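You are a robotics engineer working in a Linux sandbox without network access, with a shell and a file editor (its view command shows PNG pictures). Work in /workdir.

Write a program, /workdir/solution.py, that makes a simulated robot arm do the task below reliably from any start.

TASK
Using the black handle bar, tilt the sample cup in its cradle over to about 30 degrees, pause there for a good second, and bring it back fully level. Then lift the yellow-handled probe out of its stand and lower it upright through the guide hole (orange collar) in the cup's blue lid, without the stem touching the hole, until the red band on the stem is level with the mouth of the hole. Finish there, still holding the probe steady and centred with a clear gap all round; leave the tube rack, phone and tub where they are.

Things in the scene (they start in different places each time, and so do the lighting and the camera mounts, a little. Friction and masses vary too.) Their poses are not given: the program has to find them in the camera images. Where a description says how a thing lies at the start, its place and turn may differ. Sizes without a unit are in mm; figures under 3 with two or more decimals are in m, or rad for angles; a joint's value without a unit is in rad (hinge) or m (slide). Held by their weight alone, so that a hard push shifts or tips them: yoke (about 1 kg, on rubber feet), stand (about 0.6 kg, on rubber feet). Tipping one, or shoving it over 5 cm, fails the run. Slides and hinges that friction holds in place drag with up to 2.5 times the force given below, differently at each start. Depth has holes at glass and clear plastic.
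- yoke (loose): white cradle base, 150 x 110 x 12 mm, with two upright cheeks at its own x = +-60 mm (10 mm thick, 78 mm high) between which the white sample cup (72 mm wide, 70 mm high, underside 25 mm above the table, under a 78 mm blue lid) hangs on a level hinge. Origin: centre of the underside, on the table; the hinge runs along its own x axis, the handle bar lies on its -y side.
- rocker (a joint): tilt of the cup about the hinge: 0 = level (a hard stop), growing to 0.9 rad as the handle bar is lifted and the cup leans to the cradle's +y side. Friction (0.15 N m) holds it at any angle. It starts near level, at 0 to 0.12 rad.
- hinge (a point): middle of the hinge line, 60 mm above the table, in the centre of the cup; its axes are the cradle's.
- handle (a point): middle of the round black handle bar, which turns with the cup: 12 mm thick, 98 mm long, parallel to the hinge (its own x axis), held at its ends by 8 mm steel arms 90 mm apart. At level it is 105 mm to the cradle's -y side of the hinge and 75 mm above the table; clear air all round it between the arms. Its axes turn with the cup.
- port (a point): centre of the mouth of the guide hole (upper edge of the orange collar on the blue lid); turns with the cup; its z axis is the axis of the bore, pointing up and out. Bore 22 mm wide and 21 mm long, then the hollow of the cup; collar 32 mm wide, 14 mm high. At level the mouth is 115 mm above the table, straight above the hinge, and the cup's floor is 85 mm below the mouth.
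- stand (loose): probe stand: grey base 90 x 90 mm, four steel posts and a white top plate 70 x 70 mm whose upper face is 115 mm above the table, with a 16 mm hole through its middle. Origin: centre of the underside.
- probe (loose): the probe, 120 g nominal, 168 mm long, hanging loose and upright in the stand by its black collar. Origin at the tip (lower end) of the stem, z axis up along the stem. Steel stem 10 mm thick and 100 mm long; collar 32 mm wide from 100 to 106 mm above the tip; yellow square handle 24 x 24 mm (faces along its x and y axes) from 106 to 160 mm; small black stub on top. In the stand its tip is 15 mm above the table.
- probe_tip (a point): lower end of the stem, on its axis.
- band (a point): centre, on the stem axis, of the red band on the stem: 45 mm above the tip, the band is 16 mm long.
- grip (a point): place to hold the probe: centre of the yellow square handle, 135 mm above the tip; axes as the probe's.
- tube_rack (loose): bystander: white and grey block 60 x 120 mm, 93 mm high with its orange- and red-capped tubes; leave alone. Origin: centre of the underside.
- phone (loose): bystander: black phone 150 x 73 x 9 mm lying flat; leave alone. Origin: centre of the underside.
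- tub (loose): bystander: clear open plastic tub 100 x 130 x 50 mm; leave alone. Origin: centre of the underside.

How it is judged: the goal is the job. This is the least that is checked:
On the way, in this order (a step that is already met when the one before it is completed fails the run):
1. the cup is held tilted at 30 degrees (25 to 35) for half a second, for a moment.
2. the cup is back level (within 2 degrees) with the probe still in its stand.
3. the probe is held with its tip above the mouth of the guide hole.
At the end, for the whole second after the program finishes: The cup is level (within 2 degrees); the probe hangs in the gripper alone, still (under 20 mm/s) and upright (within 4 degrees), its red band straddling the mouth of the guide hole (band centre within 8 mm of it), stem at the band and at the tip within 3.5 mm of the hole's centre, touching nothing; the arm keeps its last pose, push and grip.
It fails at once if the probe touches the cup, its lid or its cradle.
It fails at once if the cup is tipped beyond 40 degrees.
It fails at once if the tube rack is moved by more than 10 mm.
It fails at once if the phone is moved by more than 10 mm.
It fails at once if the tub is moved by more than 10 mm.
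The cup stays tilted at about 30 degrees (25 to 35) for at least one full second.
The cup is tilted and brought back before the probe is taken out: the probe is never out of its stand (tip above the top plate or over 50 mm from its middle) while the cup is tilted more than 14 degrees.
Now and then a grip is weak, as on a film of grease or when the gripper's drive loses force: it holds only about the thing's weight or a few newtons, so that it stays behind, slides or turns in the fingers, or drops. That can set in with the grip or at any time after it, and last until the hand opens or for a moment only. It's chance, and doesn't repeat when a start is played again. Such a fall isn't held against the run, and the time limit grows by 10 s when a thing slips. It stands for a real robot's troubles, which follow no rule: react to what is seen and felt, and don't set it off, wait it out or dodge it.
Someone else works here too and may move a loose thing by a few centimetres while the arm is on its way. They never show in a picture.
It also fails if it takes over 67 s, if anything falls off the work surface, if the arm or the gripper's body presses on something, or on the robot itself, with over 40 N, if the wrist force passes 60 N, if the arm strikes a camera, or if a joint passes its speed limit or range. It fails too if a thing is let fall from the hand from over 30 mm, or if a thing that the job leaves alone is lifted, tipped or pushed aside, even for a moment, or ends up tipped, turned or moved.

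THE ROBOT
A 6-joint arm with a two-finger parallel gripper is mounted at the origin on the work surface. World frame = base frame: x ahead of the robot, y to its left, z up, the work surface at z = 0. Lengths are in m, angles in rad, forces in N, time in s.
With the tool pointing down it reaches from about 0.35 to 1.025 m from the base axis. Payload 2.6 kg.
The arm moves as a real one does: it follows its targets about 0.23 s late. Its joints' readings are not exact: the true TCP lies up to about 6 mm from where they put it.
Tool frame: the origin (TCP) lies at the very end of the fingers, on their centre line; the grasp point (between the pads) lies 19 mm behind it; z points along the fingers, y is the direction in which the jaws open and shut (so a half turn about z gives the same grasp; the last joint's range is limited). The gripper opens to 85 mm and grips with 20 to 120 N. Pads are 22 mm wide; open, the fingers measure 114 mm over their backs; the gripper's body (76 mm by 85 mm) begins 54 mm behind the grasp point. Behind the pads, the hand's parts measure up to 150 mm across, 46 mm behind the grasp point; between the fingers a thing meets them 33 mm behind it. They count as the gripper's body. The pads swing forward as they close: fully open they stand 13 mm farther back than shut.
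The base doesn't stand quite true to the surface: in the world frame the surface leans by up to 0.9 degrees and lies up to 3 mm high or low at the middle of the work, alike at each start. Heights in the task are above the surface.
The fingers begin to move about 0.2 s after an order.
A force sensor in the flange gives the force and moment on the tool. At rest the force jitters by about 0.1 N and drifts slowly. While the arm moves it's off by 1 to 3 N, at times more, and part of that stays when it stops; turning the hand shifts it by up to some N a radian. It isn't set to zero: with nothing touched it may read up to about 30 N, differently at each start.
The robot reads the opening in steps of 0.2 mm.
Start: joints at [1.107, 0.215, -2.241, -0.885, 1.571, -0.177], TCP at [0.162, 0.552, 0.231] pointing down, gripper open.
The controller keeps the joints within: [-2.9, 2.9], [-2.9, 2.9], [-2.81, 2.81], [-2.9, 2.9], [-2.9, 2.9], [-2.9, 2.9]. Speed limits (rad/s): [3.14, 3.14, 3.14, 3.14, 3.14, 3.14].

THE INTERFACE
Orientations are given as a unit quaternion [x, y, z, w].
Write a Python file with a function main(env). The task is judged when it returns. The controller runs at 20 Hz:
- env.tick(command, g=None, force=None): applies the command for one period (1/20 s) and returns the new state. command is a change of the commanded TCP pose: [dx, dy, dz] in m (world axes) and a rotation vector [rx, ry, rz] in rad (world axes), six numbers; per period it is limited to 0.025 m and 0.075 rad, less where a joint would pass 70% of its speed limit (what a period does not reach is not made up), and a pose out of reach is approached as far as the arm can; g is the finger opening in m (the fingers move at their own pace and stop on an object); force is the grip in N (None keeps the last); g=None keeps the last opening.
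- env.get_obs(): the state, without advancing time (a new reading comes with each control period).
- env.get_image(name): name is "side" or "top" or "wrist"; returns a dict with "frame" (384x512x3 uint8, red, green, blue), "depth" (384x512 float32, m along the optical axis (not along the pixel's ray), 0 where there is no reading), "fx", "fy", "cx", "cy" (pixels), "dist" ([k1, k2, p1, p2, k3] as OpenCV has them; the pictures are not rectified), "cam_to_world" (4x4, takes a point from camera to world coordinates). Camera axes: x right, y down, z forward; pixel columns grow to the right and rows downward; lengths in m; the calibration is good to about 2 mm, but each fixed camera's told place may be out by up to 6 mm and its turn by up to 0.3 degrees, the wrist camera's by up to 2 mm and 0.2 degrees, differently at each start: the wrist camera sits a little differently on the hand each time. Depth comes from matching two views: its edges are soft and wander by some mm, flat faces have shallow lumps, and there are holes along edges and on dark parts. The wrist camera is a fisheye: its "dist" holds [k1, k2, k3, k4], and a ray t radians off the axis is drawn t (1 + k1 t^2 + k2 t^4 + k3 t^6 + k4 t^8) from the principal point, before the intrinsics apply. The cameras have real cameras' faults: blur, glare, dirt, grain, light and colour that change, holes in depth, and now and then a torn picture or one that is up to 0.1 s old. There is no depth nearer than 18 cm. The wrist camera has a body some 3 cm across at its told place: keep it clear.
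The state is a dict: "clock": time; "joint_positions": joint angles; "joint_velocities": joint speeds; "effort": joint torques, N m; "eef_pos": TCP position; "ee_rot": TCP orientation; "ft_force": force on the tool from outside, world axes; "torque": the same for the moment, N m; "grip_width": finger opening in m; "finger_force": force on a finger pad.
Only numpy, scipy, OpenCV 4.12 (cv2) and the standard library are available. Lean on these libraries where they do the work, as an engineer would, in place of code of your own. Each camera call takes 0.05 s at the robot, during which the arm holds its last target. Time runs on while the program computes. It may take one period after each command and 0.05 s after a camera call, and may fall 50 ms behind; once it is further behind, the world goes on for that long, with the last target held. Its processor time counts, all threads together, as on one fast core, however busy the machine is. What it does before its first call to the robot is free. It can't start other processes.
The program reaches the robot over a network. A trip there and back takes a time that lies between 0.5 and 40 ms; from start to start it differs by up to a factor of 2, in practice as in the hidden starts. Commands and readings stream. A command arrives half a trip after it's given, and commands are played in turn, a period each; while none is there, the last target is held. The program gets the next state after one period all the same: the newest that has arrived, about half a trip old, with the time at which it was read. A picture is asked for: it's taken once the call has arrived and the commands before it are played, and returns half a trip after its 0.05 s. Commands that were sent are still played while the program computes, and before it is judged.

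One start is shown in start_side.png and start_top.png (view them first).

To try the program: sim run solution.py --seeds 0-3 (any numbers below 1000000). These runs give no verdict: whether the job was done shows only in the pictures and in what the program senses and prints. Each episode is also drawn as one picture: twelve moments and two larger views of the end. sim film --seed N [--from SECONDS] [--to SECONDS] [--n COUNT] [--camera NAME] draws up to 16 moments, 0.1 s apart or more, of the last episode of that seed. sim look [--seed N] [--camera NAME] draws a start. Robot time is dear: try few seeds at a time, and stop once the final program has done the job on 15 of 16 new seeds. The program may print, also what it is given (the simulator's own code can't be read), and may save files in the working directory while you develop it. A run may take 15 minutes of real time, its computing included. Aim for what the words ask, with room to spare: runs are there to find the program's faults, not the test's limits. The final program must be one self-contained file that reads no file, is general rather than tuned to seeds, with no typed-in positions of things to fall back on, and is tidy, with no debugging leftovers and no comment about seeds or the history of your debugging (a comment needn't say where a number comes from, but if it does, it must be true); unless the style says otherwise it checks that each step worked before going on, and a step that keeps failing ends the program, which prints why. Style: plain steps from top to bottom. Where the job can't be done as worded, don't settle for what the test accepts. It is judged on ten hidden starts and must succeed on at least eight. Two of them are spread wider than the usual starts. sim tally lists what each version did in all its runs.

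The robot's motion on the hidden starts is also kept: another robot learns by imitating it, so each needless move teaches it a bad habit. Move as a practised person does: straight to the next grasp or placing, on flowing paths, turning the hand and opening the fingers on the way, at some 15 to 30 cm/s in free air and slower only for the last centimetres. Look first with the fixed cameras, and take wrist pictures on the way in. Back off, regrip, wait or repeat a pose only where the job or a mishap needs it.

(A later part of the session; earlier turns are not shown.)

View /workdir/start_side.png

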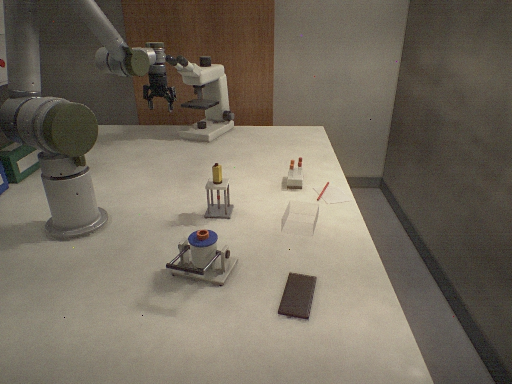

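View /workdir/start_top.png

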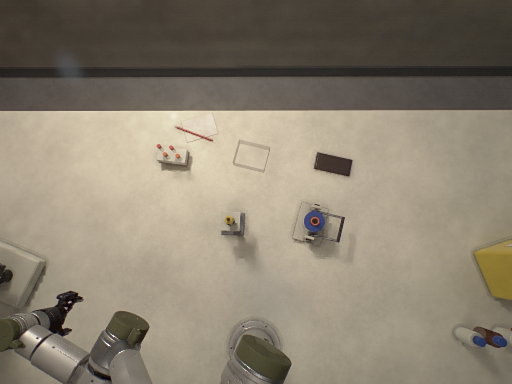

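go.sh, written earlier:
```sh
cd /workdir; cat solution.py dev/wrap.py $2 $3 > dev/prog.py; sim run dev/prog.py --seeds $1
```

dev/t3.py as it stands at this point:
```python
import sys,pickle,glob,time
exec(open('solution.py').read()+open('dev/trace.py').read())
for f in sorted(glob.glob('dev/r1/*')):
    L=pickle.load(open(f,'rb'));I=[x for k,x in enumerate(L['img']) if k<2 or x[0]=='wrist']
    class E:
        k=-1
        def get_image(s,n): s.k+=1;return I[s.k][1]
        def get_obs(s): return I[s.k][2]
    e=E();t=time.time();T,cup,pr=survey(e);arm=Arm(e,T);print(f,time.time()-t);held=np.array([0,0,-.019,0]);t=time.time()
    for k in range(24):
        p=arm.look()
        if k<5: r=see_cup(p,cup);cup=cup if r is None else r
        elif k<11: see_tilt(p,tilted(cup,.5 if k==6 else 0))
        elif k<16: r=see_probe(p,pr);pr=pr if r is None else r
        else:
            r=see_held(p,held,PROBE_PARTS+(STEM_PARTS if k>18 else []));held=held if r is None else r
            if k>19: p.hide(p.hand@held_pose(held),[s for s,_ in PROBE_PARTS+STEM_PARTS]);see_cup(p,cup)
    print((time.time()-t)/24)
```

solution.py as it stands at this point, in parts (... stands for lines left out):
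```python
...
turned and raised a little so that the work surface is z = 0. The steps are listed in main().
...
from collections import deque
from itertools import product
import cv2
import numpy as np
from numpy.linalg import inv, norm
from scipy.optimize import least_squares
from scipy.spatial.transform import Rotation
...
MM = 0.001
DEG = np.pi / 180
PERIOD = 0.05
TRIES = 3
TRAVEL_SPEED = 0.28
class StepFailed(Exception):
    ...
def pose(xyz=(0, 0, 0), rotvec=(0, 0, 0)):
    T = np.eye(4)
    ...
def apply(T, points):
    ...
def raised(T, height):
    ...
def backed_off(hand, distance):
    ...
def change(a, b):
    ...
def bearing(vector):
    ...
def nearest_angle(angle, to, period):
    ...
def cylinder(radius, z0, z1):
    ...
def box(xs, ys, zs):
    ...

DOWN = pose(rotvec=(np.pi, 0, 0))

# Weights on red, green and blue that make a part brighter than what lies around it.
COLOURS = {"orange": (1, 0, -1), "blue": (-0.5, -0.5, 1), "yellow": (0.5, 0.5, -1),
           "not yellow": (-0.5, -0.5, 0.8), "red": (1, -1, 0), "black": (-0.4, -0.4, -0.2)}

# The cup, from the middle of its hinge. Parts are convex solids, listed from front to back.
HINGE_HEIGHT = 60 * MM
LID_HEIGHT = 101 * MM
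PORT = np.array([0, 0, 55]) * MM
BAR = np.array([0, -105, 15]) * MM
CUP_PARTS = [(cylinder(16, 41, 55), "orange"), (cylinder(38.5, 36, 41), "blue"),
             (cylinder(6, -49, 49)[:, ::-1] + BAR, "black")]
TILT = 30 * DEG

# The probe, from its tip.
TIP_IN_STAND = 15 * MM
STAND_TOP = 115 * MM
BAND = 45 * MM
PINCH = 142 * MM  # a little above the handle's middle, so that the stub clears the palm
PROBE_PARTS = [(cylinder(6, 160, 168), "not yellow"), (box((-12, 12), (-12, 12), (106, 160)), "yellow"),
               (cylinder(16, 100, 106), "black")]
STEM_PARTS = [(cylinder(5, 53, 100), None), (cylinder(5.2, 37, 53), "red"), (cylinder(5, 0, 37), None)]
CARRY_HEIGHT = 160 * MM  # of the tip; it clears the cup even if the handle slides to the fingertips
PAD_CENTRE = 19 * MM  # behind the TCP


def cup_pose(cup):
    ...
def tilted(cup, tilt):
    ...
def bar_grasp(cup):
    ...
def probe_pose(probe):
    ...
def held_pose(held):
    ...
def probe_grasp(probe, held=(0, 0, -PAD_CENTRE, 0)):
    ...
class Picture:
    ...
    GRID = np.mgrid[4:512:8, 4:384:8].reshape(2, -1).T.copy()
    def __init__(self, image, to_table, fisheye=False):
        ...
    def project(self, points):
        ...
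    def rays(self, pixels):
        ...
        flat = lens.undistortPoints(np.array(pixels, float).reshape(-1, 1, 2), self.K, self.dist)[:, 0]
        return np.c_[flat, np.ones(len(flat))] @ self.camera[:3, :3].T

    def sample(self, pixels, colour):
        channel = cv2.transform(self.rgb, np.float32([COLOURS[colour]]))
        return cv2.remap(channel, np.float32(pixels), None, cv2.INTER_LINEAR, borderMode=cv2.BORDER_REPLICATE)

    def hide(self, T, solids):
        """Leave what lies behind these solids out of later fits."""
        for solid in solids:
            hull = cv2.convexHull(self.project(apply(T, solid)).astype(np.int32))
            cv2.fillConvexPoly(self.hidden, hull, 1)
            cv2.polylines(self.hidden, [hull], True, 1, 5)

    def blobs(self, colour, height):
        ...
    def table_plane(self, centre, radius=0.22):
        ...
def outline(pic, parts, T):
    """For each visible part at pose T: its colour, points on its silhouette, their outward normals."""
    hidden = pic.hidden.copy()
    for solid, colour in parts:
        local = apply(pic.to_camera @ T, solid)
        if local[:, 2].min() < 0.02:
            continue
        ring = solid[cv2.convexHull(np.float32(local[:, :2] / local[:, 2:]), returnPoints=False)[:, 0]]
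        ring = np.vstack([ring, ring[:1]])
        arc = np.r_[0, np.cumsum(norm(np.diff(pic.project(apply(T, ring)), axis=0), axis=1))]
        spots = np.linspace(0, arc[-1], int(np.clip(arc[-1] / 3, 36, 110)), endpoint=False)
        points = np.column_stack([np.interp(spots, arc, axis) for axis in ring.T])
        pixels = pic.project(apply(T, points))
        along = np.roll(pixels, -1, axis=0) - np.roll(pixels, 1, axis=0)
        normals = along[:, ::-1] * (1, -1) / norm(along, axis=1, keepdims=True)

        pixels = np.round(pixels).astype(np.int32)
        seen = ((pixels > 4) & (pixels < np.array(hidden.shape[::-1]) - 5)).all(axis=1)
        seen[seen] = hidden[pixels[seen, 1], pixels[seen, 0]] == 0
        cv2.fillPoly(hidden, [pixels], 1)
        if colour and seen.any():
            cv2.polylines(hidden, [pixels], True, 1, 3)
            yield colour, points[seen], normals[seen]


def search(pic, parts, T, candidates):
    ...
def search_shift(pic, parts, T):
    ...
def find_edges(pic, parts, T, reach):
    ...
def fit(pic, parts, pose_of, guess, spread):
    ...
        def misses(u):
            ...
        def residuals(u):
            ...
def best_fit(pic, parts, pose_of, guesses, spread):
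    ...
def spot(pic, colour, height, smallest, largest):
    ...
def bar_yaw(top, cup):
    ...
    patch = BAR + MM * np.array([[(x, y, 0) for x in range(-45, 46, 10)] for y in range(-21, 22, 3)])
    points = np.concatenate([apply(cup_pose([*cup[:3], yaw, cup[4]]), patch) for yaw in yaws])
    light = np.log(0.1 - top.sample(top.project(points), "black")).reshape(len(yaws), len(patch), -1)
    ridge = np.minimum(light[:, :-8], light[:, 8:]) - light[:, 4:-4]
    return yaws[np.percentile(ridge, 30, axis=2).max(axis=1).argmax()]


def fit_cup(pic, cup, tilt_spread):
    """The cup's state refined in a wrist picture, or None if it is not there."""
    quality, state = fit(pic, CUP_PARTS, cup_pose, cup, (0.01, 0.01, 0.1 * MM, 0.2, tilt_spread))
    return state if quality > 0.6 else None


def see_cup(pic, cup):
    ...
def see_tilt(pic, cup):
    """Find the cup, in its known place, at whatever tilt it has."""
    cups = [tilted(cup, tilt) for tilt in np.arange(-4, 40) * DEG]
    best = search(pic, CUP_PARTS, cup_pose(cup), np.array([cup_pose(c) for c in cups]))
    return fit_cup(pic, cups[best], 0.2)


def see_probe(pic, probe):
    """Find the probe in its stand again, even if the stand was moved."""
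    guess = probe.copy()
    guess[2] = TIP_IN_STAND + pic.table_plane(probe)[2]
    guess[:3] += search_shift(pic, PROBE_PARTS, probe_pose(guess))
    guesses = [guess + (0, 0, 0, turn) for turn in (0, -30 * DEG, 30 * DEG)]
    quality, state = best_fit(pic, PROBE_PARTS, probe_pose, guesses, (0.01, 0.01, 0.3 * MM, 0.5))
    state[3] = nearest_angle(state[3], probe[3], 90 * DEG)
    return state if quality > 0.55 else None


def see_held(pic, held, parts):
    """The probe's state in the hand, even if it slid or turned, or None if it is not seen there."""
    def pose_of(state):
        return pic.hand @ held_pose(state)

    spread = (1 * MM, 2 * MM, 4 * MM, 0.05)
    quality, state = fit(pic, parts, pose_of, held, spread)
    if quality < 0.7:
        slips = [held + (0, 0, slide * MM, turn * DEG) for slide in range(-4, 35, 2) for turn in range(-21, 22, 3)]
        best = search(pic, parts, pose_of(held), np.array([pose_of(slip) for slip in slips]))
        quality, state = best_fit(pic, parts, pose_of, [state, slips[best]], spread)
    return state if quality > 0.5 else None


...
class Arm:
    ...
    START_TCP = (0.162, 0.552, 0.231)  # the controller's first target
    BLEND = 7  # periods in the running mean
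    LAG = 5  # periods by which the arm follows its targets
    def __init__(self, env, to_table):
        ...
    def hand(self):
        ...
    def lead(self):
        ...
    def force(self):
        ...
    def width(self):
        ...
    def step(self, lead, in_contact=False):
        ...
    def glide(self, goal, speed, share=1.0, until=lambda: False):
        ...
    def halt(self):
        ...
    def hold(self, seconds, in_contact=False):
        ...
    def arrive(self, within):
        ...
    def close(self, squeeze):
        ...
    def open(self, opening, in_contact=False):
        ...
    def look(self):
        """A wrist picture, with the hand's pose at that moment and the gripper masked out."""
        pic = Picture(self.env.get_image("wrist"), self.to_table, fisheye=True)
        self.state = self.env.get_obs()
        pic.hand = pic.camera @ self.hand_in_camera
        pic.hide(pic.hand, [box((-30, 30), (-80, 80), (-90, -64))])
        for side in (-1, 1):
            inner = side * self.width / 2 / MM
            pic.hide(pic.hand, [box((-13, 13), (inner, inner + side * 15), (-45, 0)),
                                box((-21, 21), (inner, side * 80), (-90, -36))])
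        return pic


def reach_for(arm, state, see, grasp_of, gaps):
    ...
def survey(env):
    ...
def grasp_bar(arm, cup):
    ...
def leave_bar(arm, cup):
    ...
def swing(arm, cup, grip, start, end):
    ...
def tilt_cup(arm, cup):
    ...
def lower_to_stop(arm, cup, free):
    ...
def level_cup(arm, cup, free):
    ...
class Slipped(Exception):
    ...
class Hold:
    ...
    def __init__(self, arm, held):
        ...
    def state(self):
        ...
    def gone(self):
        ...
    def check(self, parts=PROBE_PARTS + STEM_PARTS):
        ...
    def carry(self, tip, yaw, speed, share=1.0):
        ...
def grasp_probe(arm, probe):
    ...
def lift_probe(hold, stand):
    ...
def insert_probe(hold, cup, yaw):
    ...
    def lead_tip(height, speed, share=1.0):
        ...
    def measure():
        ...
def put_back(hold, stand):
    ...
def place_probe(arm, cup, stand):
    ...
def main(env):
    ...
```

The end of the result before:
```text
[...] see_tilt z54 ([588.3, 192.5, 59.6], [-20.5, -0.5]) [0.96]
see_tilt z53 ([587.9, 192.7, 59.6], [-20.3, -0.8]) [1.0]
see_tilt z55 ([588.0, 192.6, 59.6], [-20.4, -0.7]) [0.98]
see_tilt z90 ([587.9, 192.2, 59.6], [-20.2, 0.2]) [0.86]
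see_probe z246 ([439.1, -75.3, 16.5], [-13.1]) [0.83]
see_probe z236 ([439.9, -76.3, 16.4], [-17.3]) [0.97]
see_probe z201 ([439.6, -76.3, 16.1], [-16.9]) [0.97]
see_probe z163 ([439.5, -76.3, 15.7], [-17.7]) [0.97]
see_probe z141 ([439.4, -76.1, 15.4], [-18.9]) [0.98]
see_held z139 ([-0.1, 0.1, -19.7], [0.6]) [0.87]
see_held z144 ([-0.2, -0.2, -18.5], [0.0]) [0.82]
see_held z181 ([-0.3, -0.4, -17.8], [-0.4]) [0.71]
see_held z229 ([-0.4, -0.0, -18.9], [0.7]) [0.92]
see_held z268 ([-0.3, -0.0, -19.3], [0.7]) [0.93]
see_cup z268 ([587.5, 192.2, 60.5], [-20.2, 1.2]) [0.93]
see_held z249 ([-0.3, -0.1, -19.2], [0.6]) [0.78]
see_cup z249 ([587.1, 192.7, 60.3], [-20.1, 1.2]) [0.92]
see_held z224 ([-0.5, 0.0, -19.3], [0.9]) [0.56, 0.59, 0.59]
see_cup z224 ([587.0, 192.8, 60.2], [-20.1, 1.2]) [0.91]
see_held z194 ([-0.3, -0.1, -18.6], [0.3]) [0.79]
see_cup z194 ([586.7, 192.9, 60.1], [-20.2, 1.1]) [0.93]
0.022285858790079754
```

```bash
cd /workdir; cat > dev/ov.py <<'E'
def draw(pic,parts,T,roi,z,reach=2.5):
    im=cv2.resize(np.clip(pic.rgb[...,::-1]*190,0,255).astype('u1'),None,fx=z,fy=z,interpolation=cv2.INTER_CUBIC)
    f=find_edges(pic,parts,T,reach)
    if f:
      for p,e,g in zip(pic.project(apply(T,f[0])),f[2],f[3]):
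        cv2.circle(im,tuple(np.round((p+.5)*z-.5).astype(int).tolist()),2,(0,255,0) if g and norm(p-e)<1.5 else (0,0,255),-1)
    return im[roi[1]*z:roi[3]*z,roi[0]*z:roi[2]*z]
def load(f):
    L=pickle.load(open(f,'rb'));I=[x for k,x in enumerate(L['img']) if k<2 or x[0]=='wrist']
    class E:
        k=-1
        def get_image(s,n): s.k+=1;return I[s.k][1]
        def get_obs(s): return I[s.k][2]
    e=E();T,cup,pr=survey(e);arm=Arm(e,T);P=[]
    for k in range(len(I)-3):
        P.append(arm.look());P[-1].t=arm.state['clock']
    return cup,pr,P
E
cat > dev/t4.py <<'E'
import sys,pickle,glob,time
exec(open('solution.py').read()+open('dev/ov.py').read())
rows=[]
for f in sorted(glob.glob('dev/r1/*')):
    cup,pr,P=load(f)
    for k in range(3): cup=see_cup(P[k],cup)
    for k in range(11,14): pr=see_probe(P[k],pr)
    h=see_held(P[20],np.array([0,0,-.019,0]),PROBE_PARTS+STEM_PARTS)
    rows.append(np.hstack([draw(P[4],CUP_PARTS,cup_pose(cup),(0,130,260,370),2),draw(P[14],PROBE_PARTS,probe_pose(pr),(170,185,270,305),4)]+[draw(P[k],PROBE_PARTS+STEM_PARTS,P[k].hand@held_pose(h),(180,170,280,330),3) for k in(17,20)]))
cv2.imwrite('dev/a.png',np.vstack(rows))
E
python3 dev/t4.py
```

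View /workdir/dev/a.png

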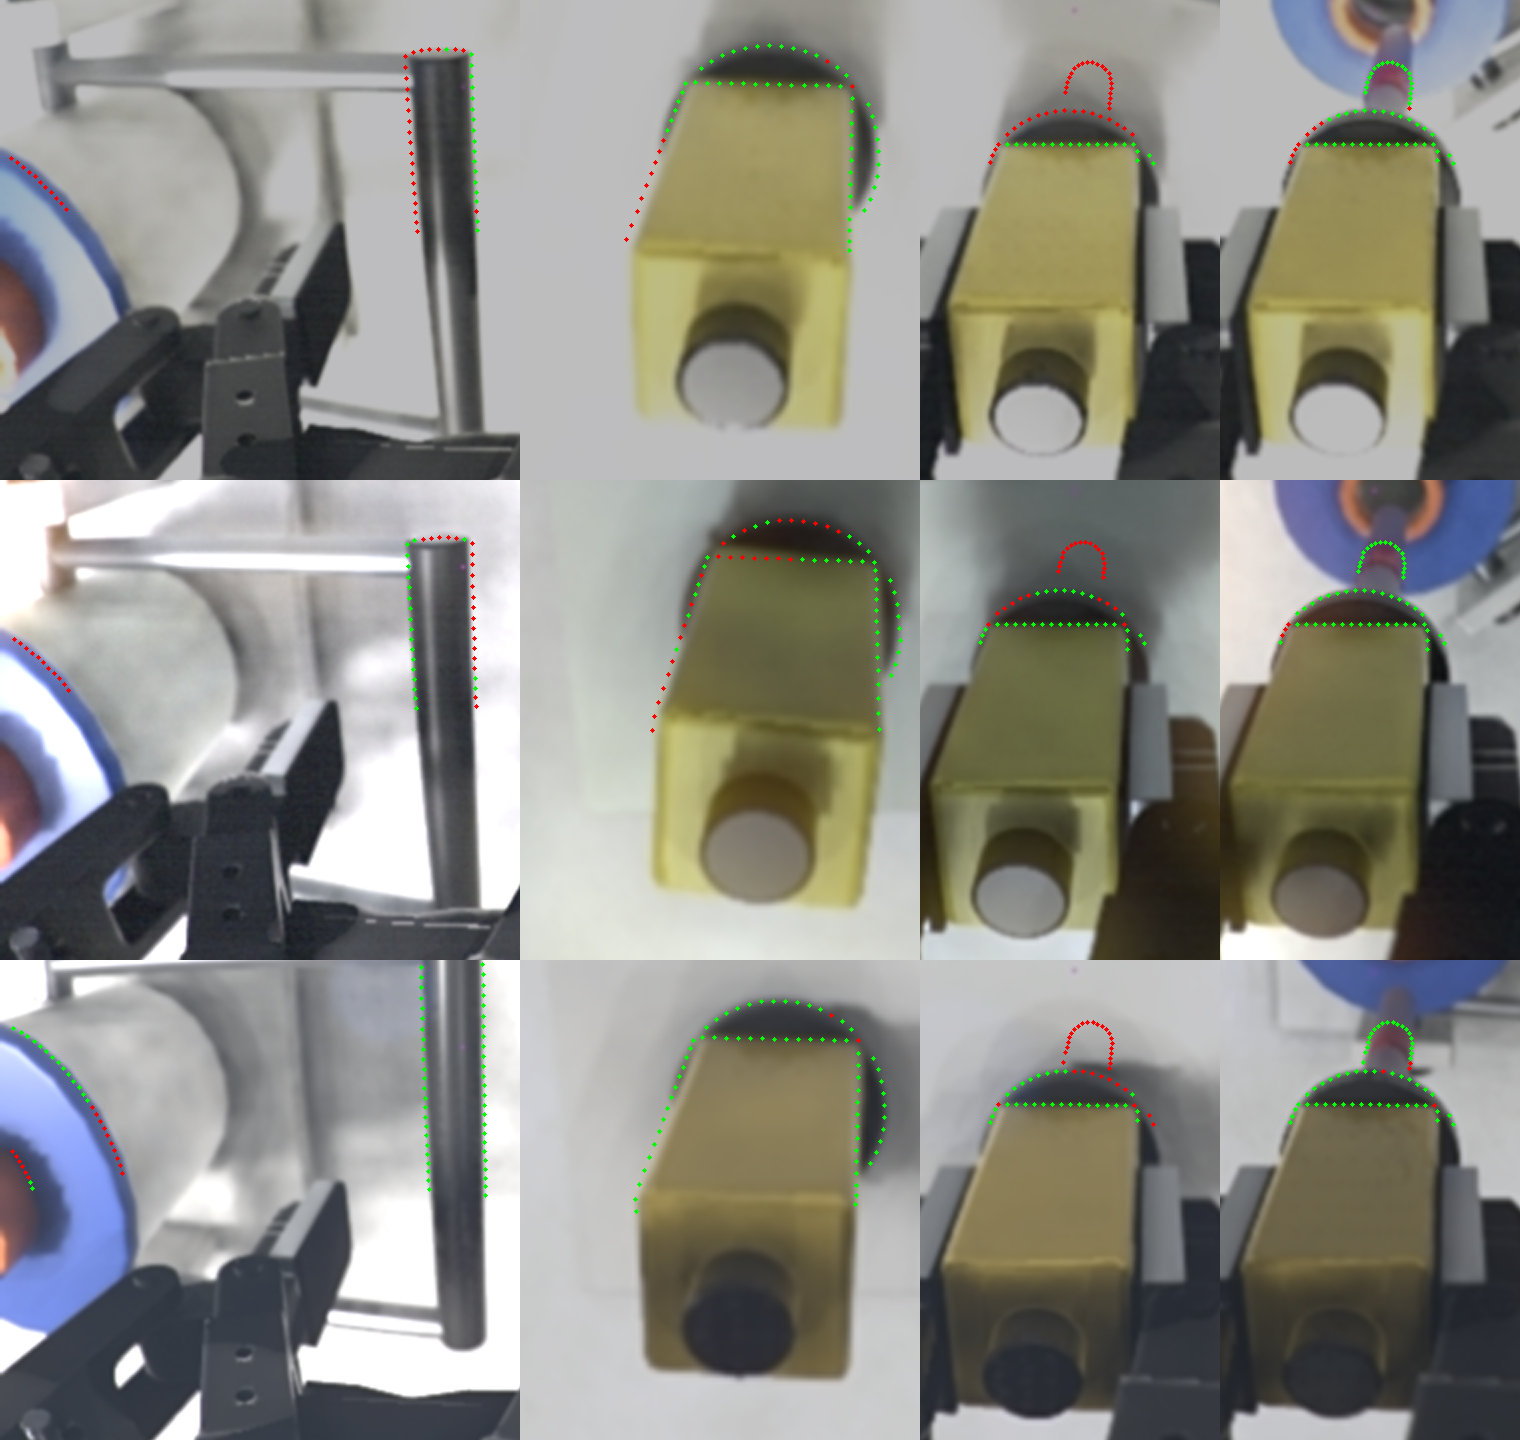

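```bash
cd /workdir; cat > dev/ed.py <<'E'
def edit(*pairs):
    s=open('/workdir/solution.py').read()
    for p in pairs:
        if len(p)==2:
            assert s.count(p[0])==1,(s.count(p[0]),p[0]);s=s.replace(*p)
        else:
            i=s.index(p[0]);j=s.index(p[1],i) if p[1] else len(s);s=s[:i]+p[2]+s[j:]
    open('/workdir/solution.py','w').write(s)
E
cd dev; python3 - <<'E'
from ed import edit
edit(('    def hide(self','    def blobs','''    def silhouette(self, T, solid):
        """Points evenly spread round a convex solid's silhouette, and their pixels."""
        local = apply(self.to_camera @ T, solid)
        flat = np.float32(local[:, :2] / np.maximum(local[:, 2:], 0.01))
        hull = cv2.convexHull(flat, returnPoints=False)[:, 0]
        ring = solid[np.r_[hull, hull[0]]]
        arc = np.r_[0, np.cumsum(norm(np.diff(self.project(apply(T, ring)), axis=0), axis=1))]
        spots = np.linspace(0, arc[-1], int(np.clip(arc[-1] / 3, 36, 110)), endpoint=False)
        points = np.column_stack([np.interp(spots, arc, axis) for axis in ring.T])
        return points, self.project(apply(T, points))

    def hide(self, T, solids):
        """Leave what lies behind these solids out of later fits."""
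        for solid in solids:
            border = [np.int32(self.silhouette(T, solid)[1].round())]
            cv2.fillPoly(self.hidden, border, 1)
            cv2.polylines(self.hidden, border, True, 1, 5)

'''),
('        local = apply(pic.to_camera @ T, solid)\n        if','        along =','        points, pixels = pic.silhouette(T, solid)\n'),
('(box((-12, 12), (-12, 12), (106, 160)), "yellow"),\n               (cylinder(16, 100, 106), "black")]','(HANDLE, "yellow"), (cylinder(16, 102, 106), "black")]'),
('PROBE_PARTS = [(','HANDLE = np.vstack([box((-12, 12), (-11, 11), (106, 159.5)), box((-11, 11), (-12, 12), (106, 159.5))])  # chamfered\nPROBE_PARTS = [('),
('''            inner = side * self.width / 2 / MM
            pic.hide(pic.hand, [box((-13, 13), (inner, inner + side * 15), (-45, 0)),
                                box((-21, 21), (inner, side * 80), (-90, -36))])
''','''            inner = side * (self.width / 2 / MM + 1)
            pic.hide(pic.hand, [box((-13, 13), (inner, inner + side * 14), (-45, 0)),
                                box((-21, 21), (inner + side * 4, side * 80), (-90, -36))])
'''),
('box((-30, 30), (-80, 80), (-90, -64))','box((-21, 21), (-80, 80), (-90, -66))'))
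E
cd ..; OPENBLAS_NUM_THREADS=1 python3 dev/t3.py; python3 dev/t4.py
```

View /workdir/dev/a.png

```text
dev/r1/run_122332.pkl 0.024004697799682617
see_cup z234 ([522.7, 117.3, 65.2], [-23.1, 0.3]) [0.73]
see_cup z201 ([522.3, 117.9, 64.6], [-22.9, 0.8]) [0.71]
see_cup z149 ([522.6, 119.3, 64.0], [-23.2, -1.0]) [0.68]
see_cup z86 ([522.1, 118.9, 63.2], [-24.0, -1.0]) [0.78]
see_cup z58 ([522.5, 118.9, 62.7], [-24.3, -1.0]) [0.71]
see_tilt z51 ([521.1, 121.7, 62.7], [-23.7, -5.0]) [0.92]
see_tilt z112 ([521.9, 121.3, 62.7], [-24.8, 33.0]) [0.94]
see_tilt z61 ([525.4, 119.4, 62.7], [-22.8, 1.6]) [0.88]
see_tilt z60 ([523.5, 120.7, 62.7], [-22.4, 0.1]) [0.9]
see_tilt z59 ([524.5, 120.2, 62.7], [-22.5, 0.6]) [0.96]
see_tilt z92 ([525.5, 118.3, 62.7], [-22.8, 3.0]) [0.85]
see_probe z245 ([500.2, -246.8, 20.6], [-59.2]) [0.94]
see_probe z214 ([500.5, -246.6, 20.1], [-54.0]) [0.92]
see_probe z199 ([500.4, -246.3, 19.9], [-57.4]) [0.93]
see_probe z164 ([500.1, -246.0, 19.6], [-57.8]) [0.88]
see_probe z145 ([500.0, -245.9, 19.5], [-60.6]) [0.84]
see_held z143 ([-0.1, 0.5, -19.0], [0.4]) [0.88]
see_held z148 ([-0.4, 0.2, -18.8], [-0.2]) [1.0]
see_held z191 ([-0.5, 0.3, -18.4], [0.5]) [0.88]
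see_held z235 ([-0.7, 0.2, -17.9], [0.7]) [0.94]
see_held z271 ([-1.1, 0.1, -17.2], [0.8]) [0.9]
see_cup z271 ([525.6, 118.8, 64.9], [-22.3, 4.0]) [0.86]
see_held z254 ([-1.3, 0.0, -16.9], [0.8]) [0.94]
see_cup z254 ([525.4, 118.9, 64.7], [-22.3, 4.3]) [0.83]
see_held z229 ([-1.7, 0.0, -16.1], [1.1]) [0.92]
see_cup z229 ([525.2, 118.9, 64.5], [-22.3, 4.5]) [0.85]
see_held z198 ([-1.7, -0.0, -16.2], [0.8]) [0.92]
see_cup z198 ([524.9, 118.8, 64.2], [-22.3, 4.8]) [0.9]
0.019400397936503094
dev/r1/run_124423.pkl 0.021257400512695312
see_cup z238 ([554.7, -160.5, 67.5], [19.4, 5.7]) [0.91]
see_cup z211 ([555.1, -160.3, 67.2], [19.5, 7.0]) [0.93]
see_cup z163 ([554.8, -159.8, 66.8], [19.5, 6.5]) [0.91]
see_cup z99 ([555.1, -159.4, 66.2], [19.0, 6.5]) [0.89]
see_cup z72 ([555.6, -158.9, 66.3], [18.8, 6.5]) [0.88]
see_tilt z71 ([554.0, -156.1, 66.3], [18.3, 4.2]) [0.82]
see_tilt z117 ([554.4, -155.3, 66.3], [17.8, 31.9]) [0.85]
see_tilt z61 ([552.6, -154.0, 66.3], [17.7, -2.1]) [0.88]
see_tilt z59 ([552.3, -153.9, 66.3], [18.3, -2.1]) [0.92]
see_tilt z63 ([552.0, -154.0, 66.3], [18.4, -2.2]) [0.9]
see_tilt z98 ([552.3, -154.7, 66.3], [18.3, -1.3]) [0.91]
see_probe z250 ([508.2, 123.1, 22.1], [-21.1]) [0.49, 0.59, 0.57]
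see_probe z236 ([509.3, 116.8, 22.2], [-15.4]) [0.8]
see_probe z188 ([508.7, 115.5, 21.9], [-16.8]) [0.86]
see_probe z166 ([509.1, 115.7, 21.7], [-18.9]) [0.89]
see_probe z147 ([509.1, 115.7, 21.5], [-18.4]) [0.81]
see_held z145 ([-0.1, -2.8, -19.1], [0.6]) [0.76]
see_held z149 ([-0.3, -3.1, -18.8], [0.5]) [0.74]
see_held z192 ([-0.2, -3.2, -11.7], [-4.5]) [0.62, 0.68, 0.68]
see_held z237 ([-0.7, -2.8, -9.3], [-1.9]) [0.57, 0.58, 0.54]
see_held z275 ([-1.6, -2.7, -11.6], [-0.0]) [0.73]
see_cup z275 ([554.5, -156.0, 68.0], [18.6, 1.3]) [0.93]
see_held z257 ([-1.9, -2.9, -15.5], [1.0]) [0.8]
see_cup z257 ([554.5, -156.0, 68.0], [18.6, 1.3]) [0.92]
see_held z232 ([-2.3, -2.7, -15.1], [1.4]) [0.85]
see_cup z232 ([554.4, -155.9, 67.8], [18.6, 1.2]) [0.91]
see_held z202 ([-2.2, -2.8, -15.2], [0.6]) [0.87]
see_cup z202 ([554.3, -155.8, 67.7], [18.6, 1.2]) [0.91]
0.0236570139726003
dev/r1/run_124970.pkl 0.017636537551879883
see_cup z235 ([571.7, 199.9, 60.6], [-19.9, 4.4]) [0.92]
see_cup z212 ([571.2, 200.0, 60.1], [-19.7, 6.5]) [0.96]
see_cup z153 ([587.7, 191.1, 59.7], [-19.8, 6.2]) [0.9]
see_cup z92 ([586.7, 191.7, 59.6], [-19.5, 6.2]) [0.75]
see_cup z73 ([587.8, 191.4, 59.5], [-20.3, 6.2]) [0.75]
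see_tilt z61 ([587.2, 192.5, 59.5], [-19.9, 3.5]) [0.93]
see_tilt z109 ([586.2, 192.2, 59.5], [-19.9, 32.0]) [0.96]
see_tilt z54 ([588.2, 192.5, 59.5], [-20.5, -0.4]) [0.93]
see_tilt z53 ([587.7, 192.8, 59.5], [-20.2, -0.9]) [0.97]
see_tilt z55 ([587.8, 192.8, 59.5], [-20.3, -1.0]) [0.95]
see_tilt z90 ([587.9, 192.3, 59.5], [-20.1, -0.1]) [0.81]
see_probe z246 ([439.2, -75.6, 16.5], [-15.0]) [0.93]
see_probe z236 ([439.9, -76.3, 16.4], [-17.6]) [0.99]
see_probe z201 ([439.9, -76.4, 16.1], [-17.2]) [0.97]
see_probe z163 ([439.5, -76.1, 15.7], [-18.0]) [0.91]
see_probe z141 ([439.3, -75.9, 15.5], [-19.2]) [0.9]
see_held z139 ([-0.1, -0.4, -19.4], [0.1]) [0.78]
see_held z144 ([-0.1, -0.4, -19.2], [0.3]) [0.88]
see_held z181 ([-0.2, -0.4, -19.1], [0.4]) [0.9]
see_held z229 ([-0.0, -0.2, -19.4], [0.6]) [0.86]
see_held z268 ([0.2, -0.1, -19.8], [0.5]) [0.86]
see_cup z268 ([587.4, 192.2, 60.5], [-20.2, 1.1]) [0.93]
see_held z249 ([0.1, -0.3, -19.7], [0.4]) [0.83]
see_cup z249 ([587.1, 192.7, 60.3], [-20.1, 1.2]) [0.92]
see_held z224 ([-0.3, -0.3, -19.1], [0.5]) [0.72]
see_cup z224 ([586.9, 192.8, 60.2], [-20.1, 1.2]) [0.9]
see_held z194 ([-0.1, -0.2, -19.3], [0.3]) [0.87]
see_cup z194 ([586.7, 192.9, 60.1], [-20.2, 1.2]) [0.93]
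0.019580572843551636
```

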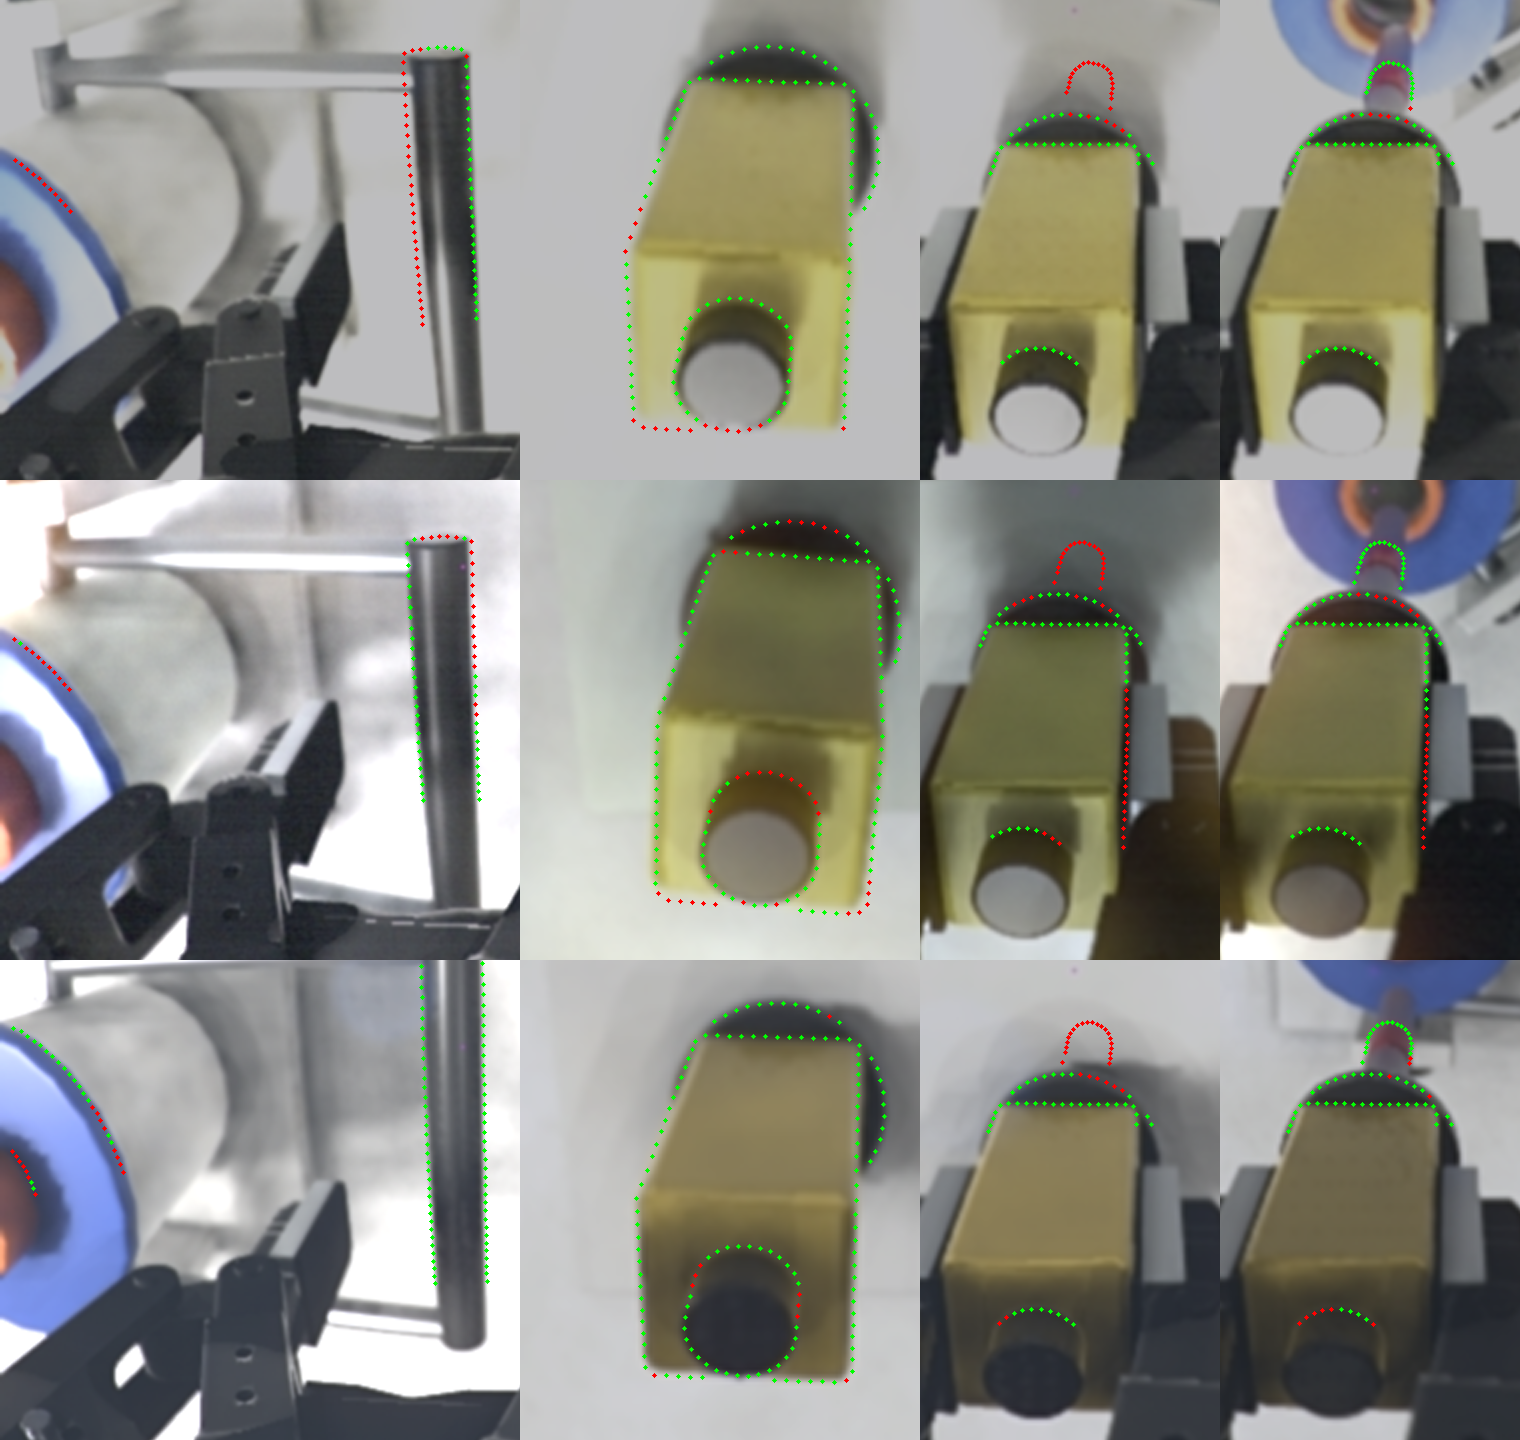

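```bash
cd /workdir/dev; python3 - <<'E'
from ed import edit
edit(('COLOURS = ','\n# The cup, from','''COLOURS = {"orange": (1, 0, -1), "blue": (-0.5, -0.5, 1), "dark blue": (-0.9, -0.5, 1),
           "yellow": (0.5, 0.5, -1), "not yellow": (-0.5, -0.5, 0.8), "red": (1, -1, 0),
           "black": (-0.4, -0.4, -0.2)}
'''),
('(cylinder(38.5, 36, 41), "blue")','(cylinder(39, 35, 41), "dark blue")'),
('box((-21, 21), (-80, 80), (-90, -66))','box((-38, 38), (-60, 60), (-100, -73))'),
('self.width / 2 / MM + 1','self.width / 2 / MM - 2'),('inner + side * 14','inner + side * 17'),('inner + side * 4,','inner + side * 6,'),
('    spread = (1 * MM, 2 * MM, 4 * MM, 0.05)','\n\n# ------','''    quality, state = fit(pic, parts, pose_of, held, (0.3 * MM, 1.5 * MM, 0.5 * MM, 0.5 * DEG))
    if quality < 0.8:
        slips = [held + (0, 0, slide * MM, turn * DEG) for slide in range(-4, 35, 2) for turn in range(-21, 22, 3)]
        best = search(pic, parts, pose_of(held), np.array([pose_of(slip) for slip in slips]))
        slipped = fit(pic, parts, pose_of, slips[best], (0.5 * MM, 1 * MM, 4 * MM, 3 * DEG))
        if slipped[0] > quality + 0.15:
            quality, state = slipped
    return state if quality > 0.45 else None
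'''))
E
cd ..; sed -i 's/held=held if r is None else r/held=r if k==16 else held/' dev/t3.py; OPENBLAS_NUM_THREADS=1 python3 dev/t3.py; python3 dev/t4.py
```

```text
dev/r1/run_122332.pkl 0.03579235076904297
see_cup z234 ([522.8, 118.0, 65.2], [-22.8, 0.2]) [0.69]
see_cup z201 ([521.9, 117.8, 64.6], [-22.8, 1.5]) [0.7]
see_cup z149 ([521.2, 116.8, 64.0], [-22.7, 2.7]) [0.77]
see_cup z86 ([520.6, 116.5, 63.2], [-22.6, 2.7]) [0.68]
see_cup z58 ([520.6, 116.2, 62.7], [-23.2, 2.7]) [0.65]
see_tilt z51 ([519.9, 121.7, 62.7], [-23.2, -4.6]) [0.89]
see_tilt z112 ([520.1, 121.7, 62.7], [-23.8, 32.7]) [0.91]
see_tilt z61 ([525.0, 119.4, 62.7], [-24.2, 3.1]) [0.82]
see_tilt z60 ([523.2, 120.1, 62.7], [-22.3, 1.2]) [0.88]
see_tilt z59 ([523.5, 120.1, 62.7], [-22.5, 1.4]) [0.85]
see_tilt z92 ([524.7, 117.2, 62.7], [-22.4, 5.4]) [0.76]
see_probe z245 ([500.2, -246.8, 20.6], [-59.2]) [0.94]
see_probe z214 ([500.5, -246.6, 20.1], [-54.0]) [0.92]
see_probe z199 ([500.3, -246.1, 19.9], [-57.2]) [0.99]
see_probe z164 ([500.6, -245.9, 19.7], [-58.4]) [0.82]
see_probe z145 ([500.6, -245.8, 19.5], [-58.7]) [0.82]
see_held z143 ([0.0, 0.5, -19.0], [0.0]) [0.74, 0.76]
see_held z148 ([-0.0, -0.2, -19.0], [-0.1]) [0.95]
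see_held z191 ([-0.0, 0.3, -19.0], [-0.0]) [0.9]
see_held z235 ([0.0, -0.2, -19.0], [0.2]) [0.85]
see_held z271 ([-0.0, -0.2, -19.0], [0.3]) [0.78, 0.85]
see_cup z271 ([525.1, 118.8, 64.8], [-22.1, 5.2]) [0.78]
see_held z254 ([-0.0, -0.0, -19.0], [0.3]) [0.92]
see_cup z254 ([525.0, 118.9, 64.7], [-22.1, 5.3]) [0.78]
see_held z229 ([-0.1, 0.3, -19.0], [0.2]) [0.79, 0.88]
see_cup z229 ([524.8, 118.8, 64.5], [-22.1, 5.5]) [0.79]
see_held z198 ([-0.0, -0.1, -19.0], [0.2]) [0.9]
see_cup z198 ([524.6, 118.8, 64.1], [-22.1, 5.7]) [0.83]
0.022936960061391194
dev/r1/run_124423.pkl 0.02353525161743164
see_cup z238 ([554.5, -160.7, 67.5], [19.5, 5.4]) [0.85]
see_cup z211 ([555.0, -160.8, 67.2], [19.7, 8.0]) [0.87]
see_cup z163 ([554.7, -160.6, 66.8], [19.7, 7.9]) [0.95]
see_cup z99 ([554.5, -160.7, 66.2], [19.6, 7.9]) [0.95]
see_cup z72 ([554.7, -160.4, 66.3], [19.2, 7.9]) [0.67]
see_tilt z71 ([552.2, -157.2, 66.3], [19.2, 4.1]) [0.98]
see_tilt z117 ([552.8, -155.9, 66.3], [18.6, 31.5]) [0.95]
see_tilt z61 ([551.2, -154.9, 66.3], [18.4, -1.9]) [0.91]
see_tilt z59 ([551.0, -154.6, 66.3], [18.4, -1.7]) [0.94]
see_tilt z63 ([551.1, -154.5, 66.3], [18.4, -1.7]) [0.93]
see_tilt z98 ([552.9, -155.6, 66.3], [18.4, 1.1]) [0.98]
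see_probe z250 ([508.2, 123.1, 22.1], [-21.1]) [0.49, 0.59, 0.57]
see_probe z236 ([509.3, 116.8, 22.2], [-15.4]) [0.8]
see_probe z188 ([508.5, 115.5, 22.0], [-16.2]) [0.86]
see_probe z166 ([509.2, 115.8, 21.8], [-18.9]) [0.93]
see_probe z147 ([509.2, 115.7, 21.6], [-18.4]) [0.85]
see_held z145 ([0.0, -1.5, -19.0], [0.1]) [0.74, 0.82]
see_held z149 ([-0.0, -1.9, -19.0], [-0.0]) [0.92]
see_held z192 ([0.1, -1.9, -19.0], [0.1]) [0.76, 0.69]
see_held z237 ([0.2, -1.8, -18.9], [0.2]) [0.92]
see_held z275 ([0.0, -1.8, -19.0], [0.4]) [0.96]
see_cup z275 ([554.3, -156.2, 68.0], [18.7, 2.1]) [0.9]
see_held z257 ([0.0, -1.9, -19.0], [0.2]) [0.86]
see_cup z257 ([554.1, -156.1, 68.0], [18.8, 2.0]) [0.86]
see_held z232 ([-0.1, -1.5, -19.1], [0.2]) [0.73, 0.79]
see_cup z232 ([554.1, -156.0, 67.8], [18.8, 2.0]) [0.86]
see_held z202 ([0.0, -2.1, -19.0], [-0.1]) [0.89]
see_cup z202 ([554.0, -155.9, 67.7], [18.8, 1.9]) [0.88]
0.022795359293619793
dev/r1/run_124970.pkl 0.01884746551513672
see_cup z235 ([571.6, 199.9, 60.6], [-19.9, 4.5]) [0.89]
see_cup z212 ([570.9, 199.4, 60.1], [-19.5, 7.8]) [0.95]
see_cup z153 ([587.2, 190.6, 59.7], [-19.6, 7.7]) [0.91]
see_cup z92 ([586.2, 190.6, 59.6], [-19.4, 7.7]) [0.8]
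see_cup z73 ([586.3, 190.5, 59.5], [-19.5, 7.7]) [0.63]
see_tilt z61 ([586.5, 191.6, 59.5], [-19.6, 5.6]) [0.75]
see_tilt z109 ([584.8, 190.7, 59.5], [-19.2, 34.7]) [0.87]
see_tilt z54 ([587.6, 191.6, 59.5], [-20.2, 1.7]) [0.69]
see_tilt z53 ([587.5, 191.7, 59.5], [-20.2, 1.5]) [0.74]
see_tilt z55 ([587.5, 191.8, 59.5], [-20.2, 1.4]) [0.75]
see_tilt z90 ([587.4, 191.4, 59.5], [-20.0, 2.2]) [0.81]
see_probe z246 ([439.2, -75.5, 16.5], [-15.7]) [0.93]
see_probe z236 ([439.9, -76.3, 16.4], [-17.8]) [0.99]
see_probe z201 ([439.8, -76.3, 16.1], [-17.2]) [0.97]
see_probe z163 ([439.6, -76.2, 15.7], [-17.6]) [0.96]
see_probe z141 ([439.4, -76.0, 15.5], [-18.7]) [0.85]
see_held z139 ([-0.1, -0.4, -19.1], [-0.1]) [0.77, 0.88]
see_held z144 ([-0.1, -0.5, -19.1], [-0.0]) [0.92]
see_held z181 ([-0.0, -0.5, -19.0], [-0.0]) [0.95]
see_held z229 ([-0.0, -0.2, -19.1], [0.3]) [0.86]
see_held z268 ([0.0, -0.2, -19.1], [0.3]) [0.88]
see_cup z268 ([587.3, 192.3, 60.5], [-20.1, 1.2]) [0.94]
see_held z249 ([-0.1, -0.4, -19.1], [0.2]) [0.9]
see_cup z249 ([586.8, 192.8, 60.3], [-20.0, 1.3]) [0.92]
see_held z224 ([-0.1, -0.4, -19.2], [0.1]) [0.68, 0.74]
see_cup z224 ([586.6, 192.9, 60.2], [-20.0, 1.4]) [0.89]
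see_held z194 ([-0.0, -0.3, -19.1], [0.1]) [0.83]
see_cup z194 ([586.4, 193.1, 60.1], [-20.0, 1.3]) [0.86]
0.02112804849942525
```

```bash
cd /workdir/dev; python3 - <<'E'
from ed import edit
edit(('cylinder(39, 35, 41)','cylinder(38.3, 36, 41)'),
('def fit_cup','def see_probe','''def fit_cup(pic, cup):
    """The cup's state refined in a wrist picture, or None if it is not there."""
    quality, state = fit(pic, CUP_PARTS, cup_pose, cup, (0.01, 0.01, 0.1 * MM, 0.2, 0.1))
    return state if quality > 0.55 else None


def see_cup(pic, cup):
    """Find the cup again, even if it was moved."""
    guess = cup.copy()
    guess[2] = HINGE_HEIGHT + pic.table_plane(cup)[2]
    guess[:3] += search_shift(pic, CUP_PARTS, cup_pose(guess))
    seen = fit_cup(pic, guess)
    if seen is None or norm(change(pic.hand, bar_grasp(seen))[0]) > 0.06:
        return seen
    # Close up, little shows but the bar: follow it, and keep the yaw and tilt seen from afar.
    guess[:2] += (apply(cup_pose(seen), BAR) - apply(cup_pose(guess), BAR))[:2]
    return guess


def see_tilt(pic, cup):
    """Find the cup, in its known place, at whatever tilt it has."""
    cups = [tilted(cup, tilt) for tilt in np.arange(-4, 40) * DEG]
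    best = search(pic, CUP_PARTS, cup_pose(cup), np.array([cup_pose(c) for c in cups]))
    return fit_cup(pic, cups[best])


'''))
E
cd ..; rm dev/run_*; sh dev/go.sh 3-6
```

```text
seed 3: ran (23.99 s, 0.1 s of it while the program computed)
  peaks (forces smoothed over 0.04 s; joint_speed as a share of its limit): {'wrist_N': 21.22, 'joint_speed': 0.24}; upsets: ['yoke was moved 25 mm at 3.3 s']
  printed:
    9.80 cup held at 30.4 degrees
    13.53 cup level: stop felt, seen at 0.3 degrees
    22.40 stopped: the wrist camera cannot line the hand up on the thing to be grasped
    dev/run_125070.pkl
seed 4: ran (29.48 s, 0.05 s of it while the program computed)
  peaks (forces smoothed over 0.04 s; joint_speed as a share of its limit): {'wrist_N': 19.55, 'joint_speed': 0.37}
  printed:
    8.11 the bar slipped while tilting; taking it again
    14.46 cup held at 29.8 degrees
    18.45 cup level: stop felt, seen at -1.1 degrees
    27.98 probe in place: band at [ 0.5 -0.2  1. ] mm from the mouth's centre
    dev/run_124760.pkl
seed 5: ran (24.4 s, 0.05 s of it while the program computed)
  peaks (forces smoothed over 0.04 s; joint_speed as a share of its limit): {'wrist_N': 13.01, 'joint_speed': 0.29}
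  printed:
    9.49 cup held at 30.7 degrees
    12.68 cup level: stop felt, seen at 0.3 degrees
    22.94 probe in place: band at [ 0.4 -0.6  1.1] mm from the mouth's centre
    dev/run_123542.pkl
seed 6: ran (23.83 s, 0.15 s of it while the program computed)
  peaks (forces smoothed over 0.04 s; joint_speed as a share of its limit): {'wrist_N': 14.02, 'joint_speed': 0.36}
  printed:
    8.19 cup held at 33.3 degrees
    12.18 cup level: stop felt, seen at -0.4 degrees
    22.38 probe in place: band at [0.3 0.4 1.1] mm from the mouth's centre
    dev/run_123804.pkl
seed 3 drawn, picture: /workdir/pics/film_17_3.png
seed 4 drawn, picture: /workdir/pics/film_17_4.png
seed 5 drawn, picture: /workdir/pics/film_17_5.png
seed 6 drawn, picture: /workdir/pics/film_17_6.png
4 run
```

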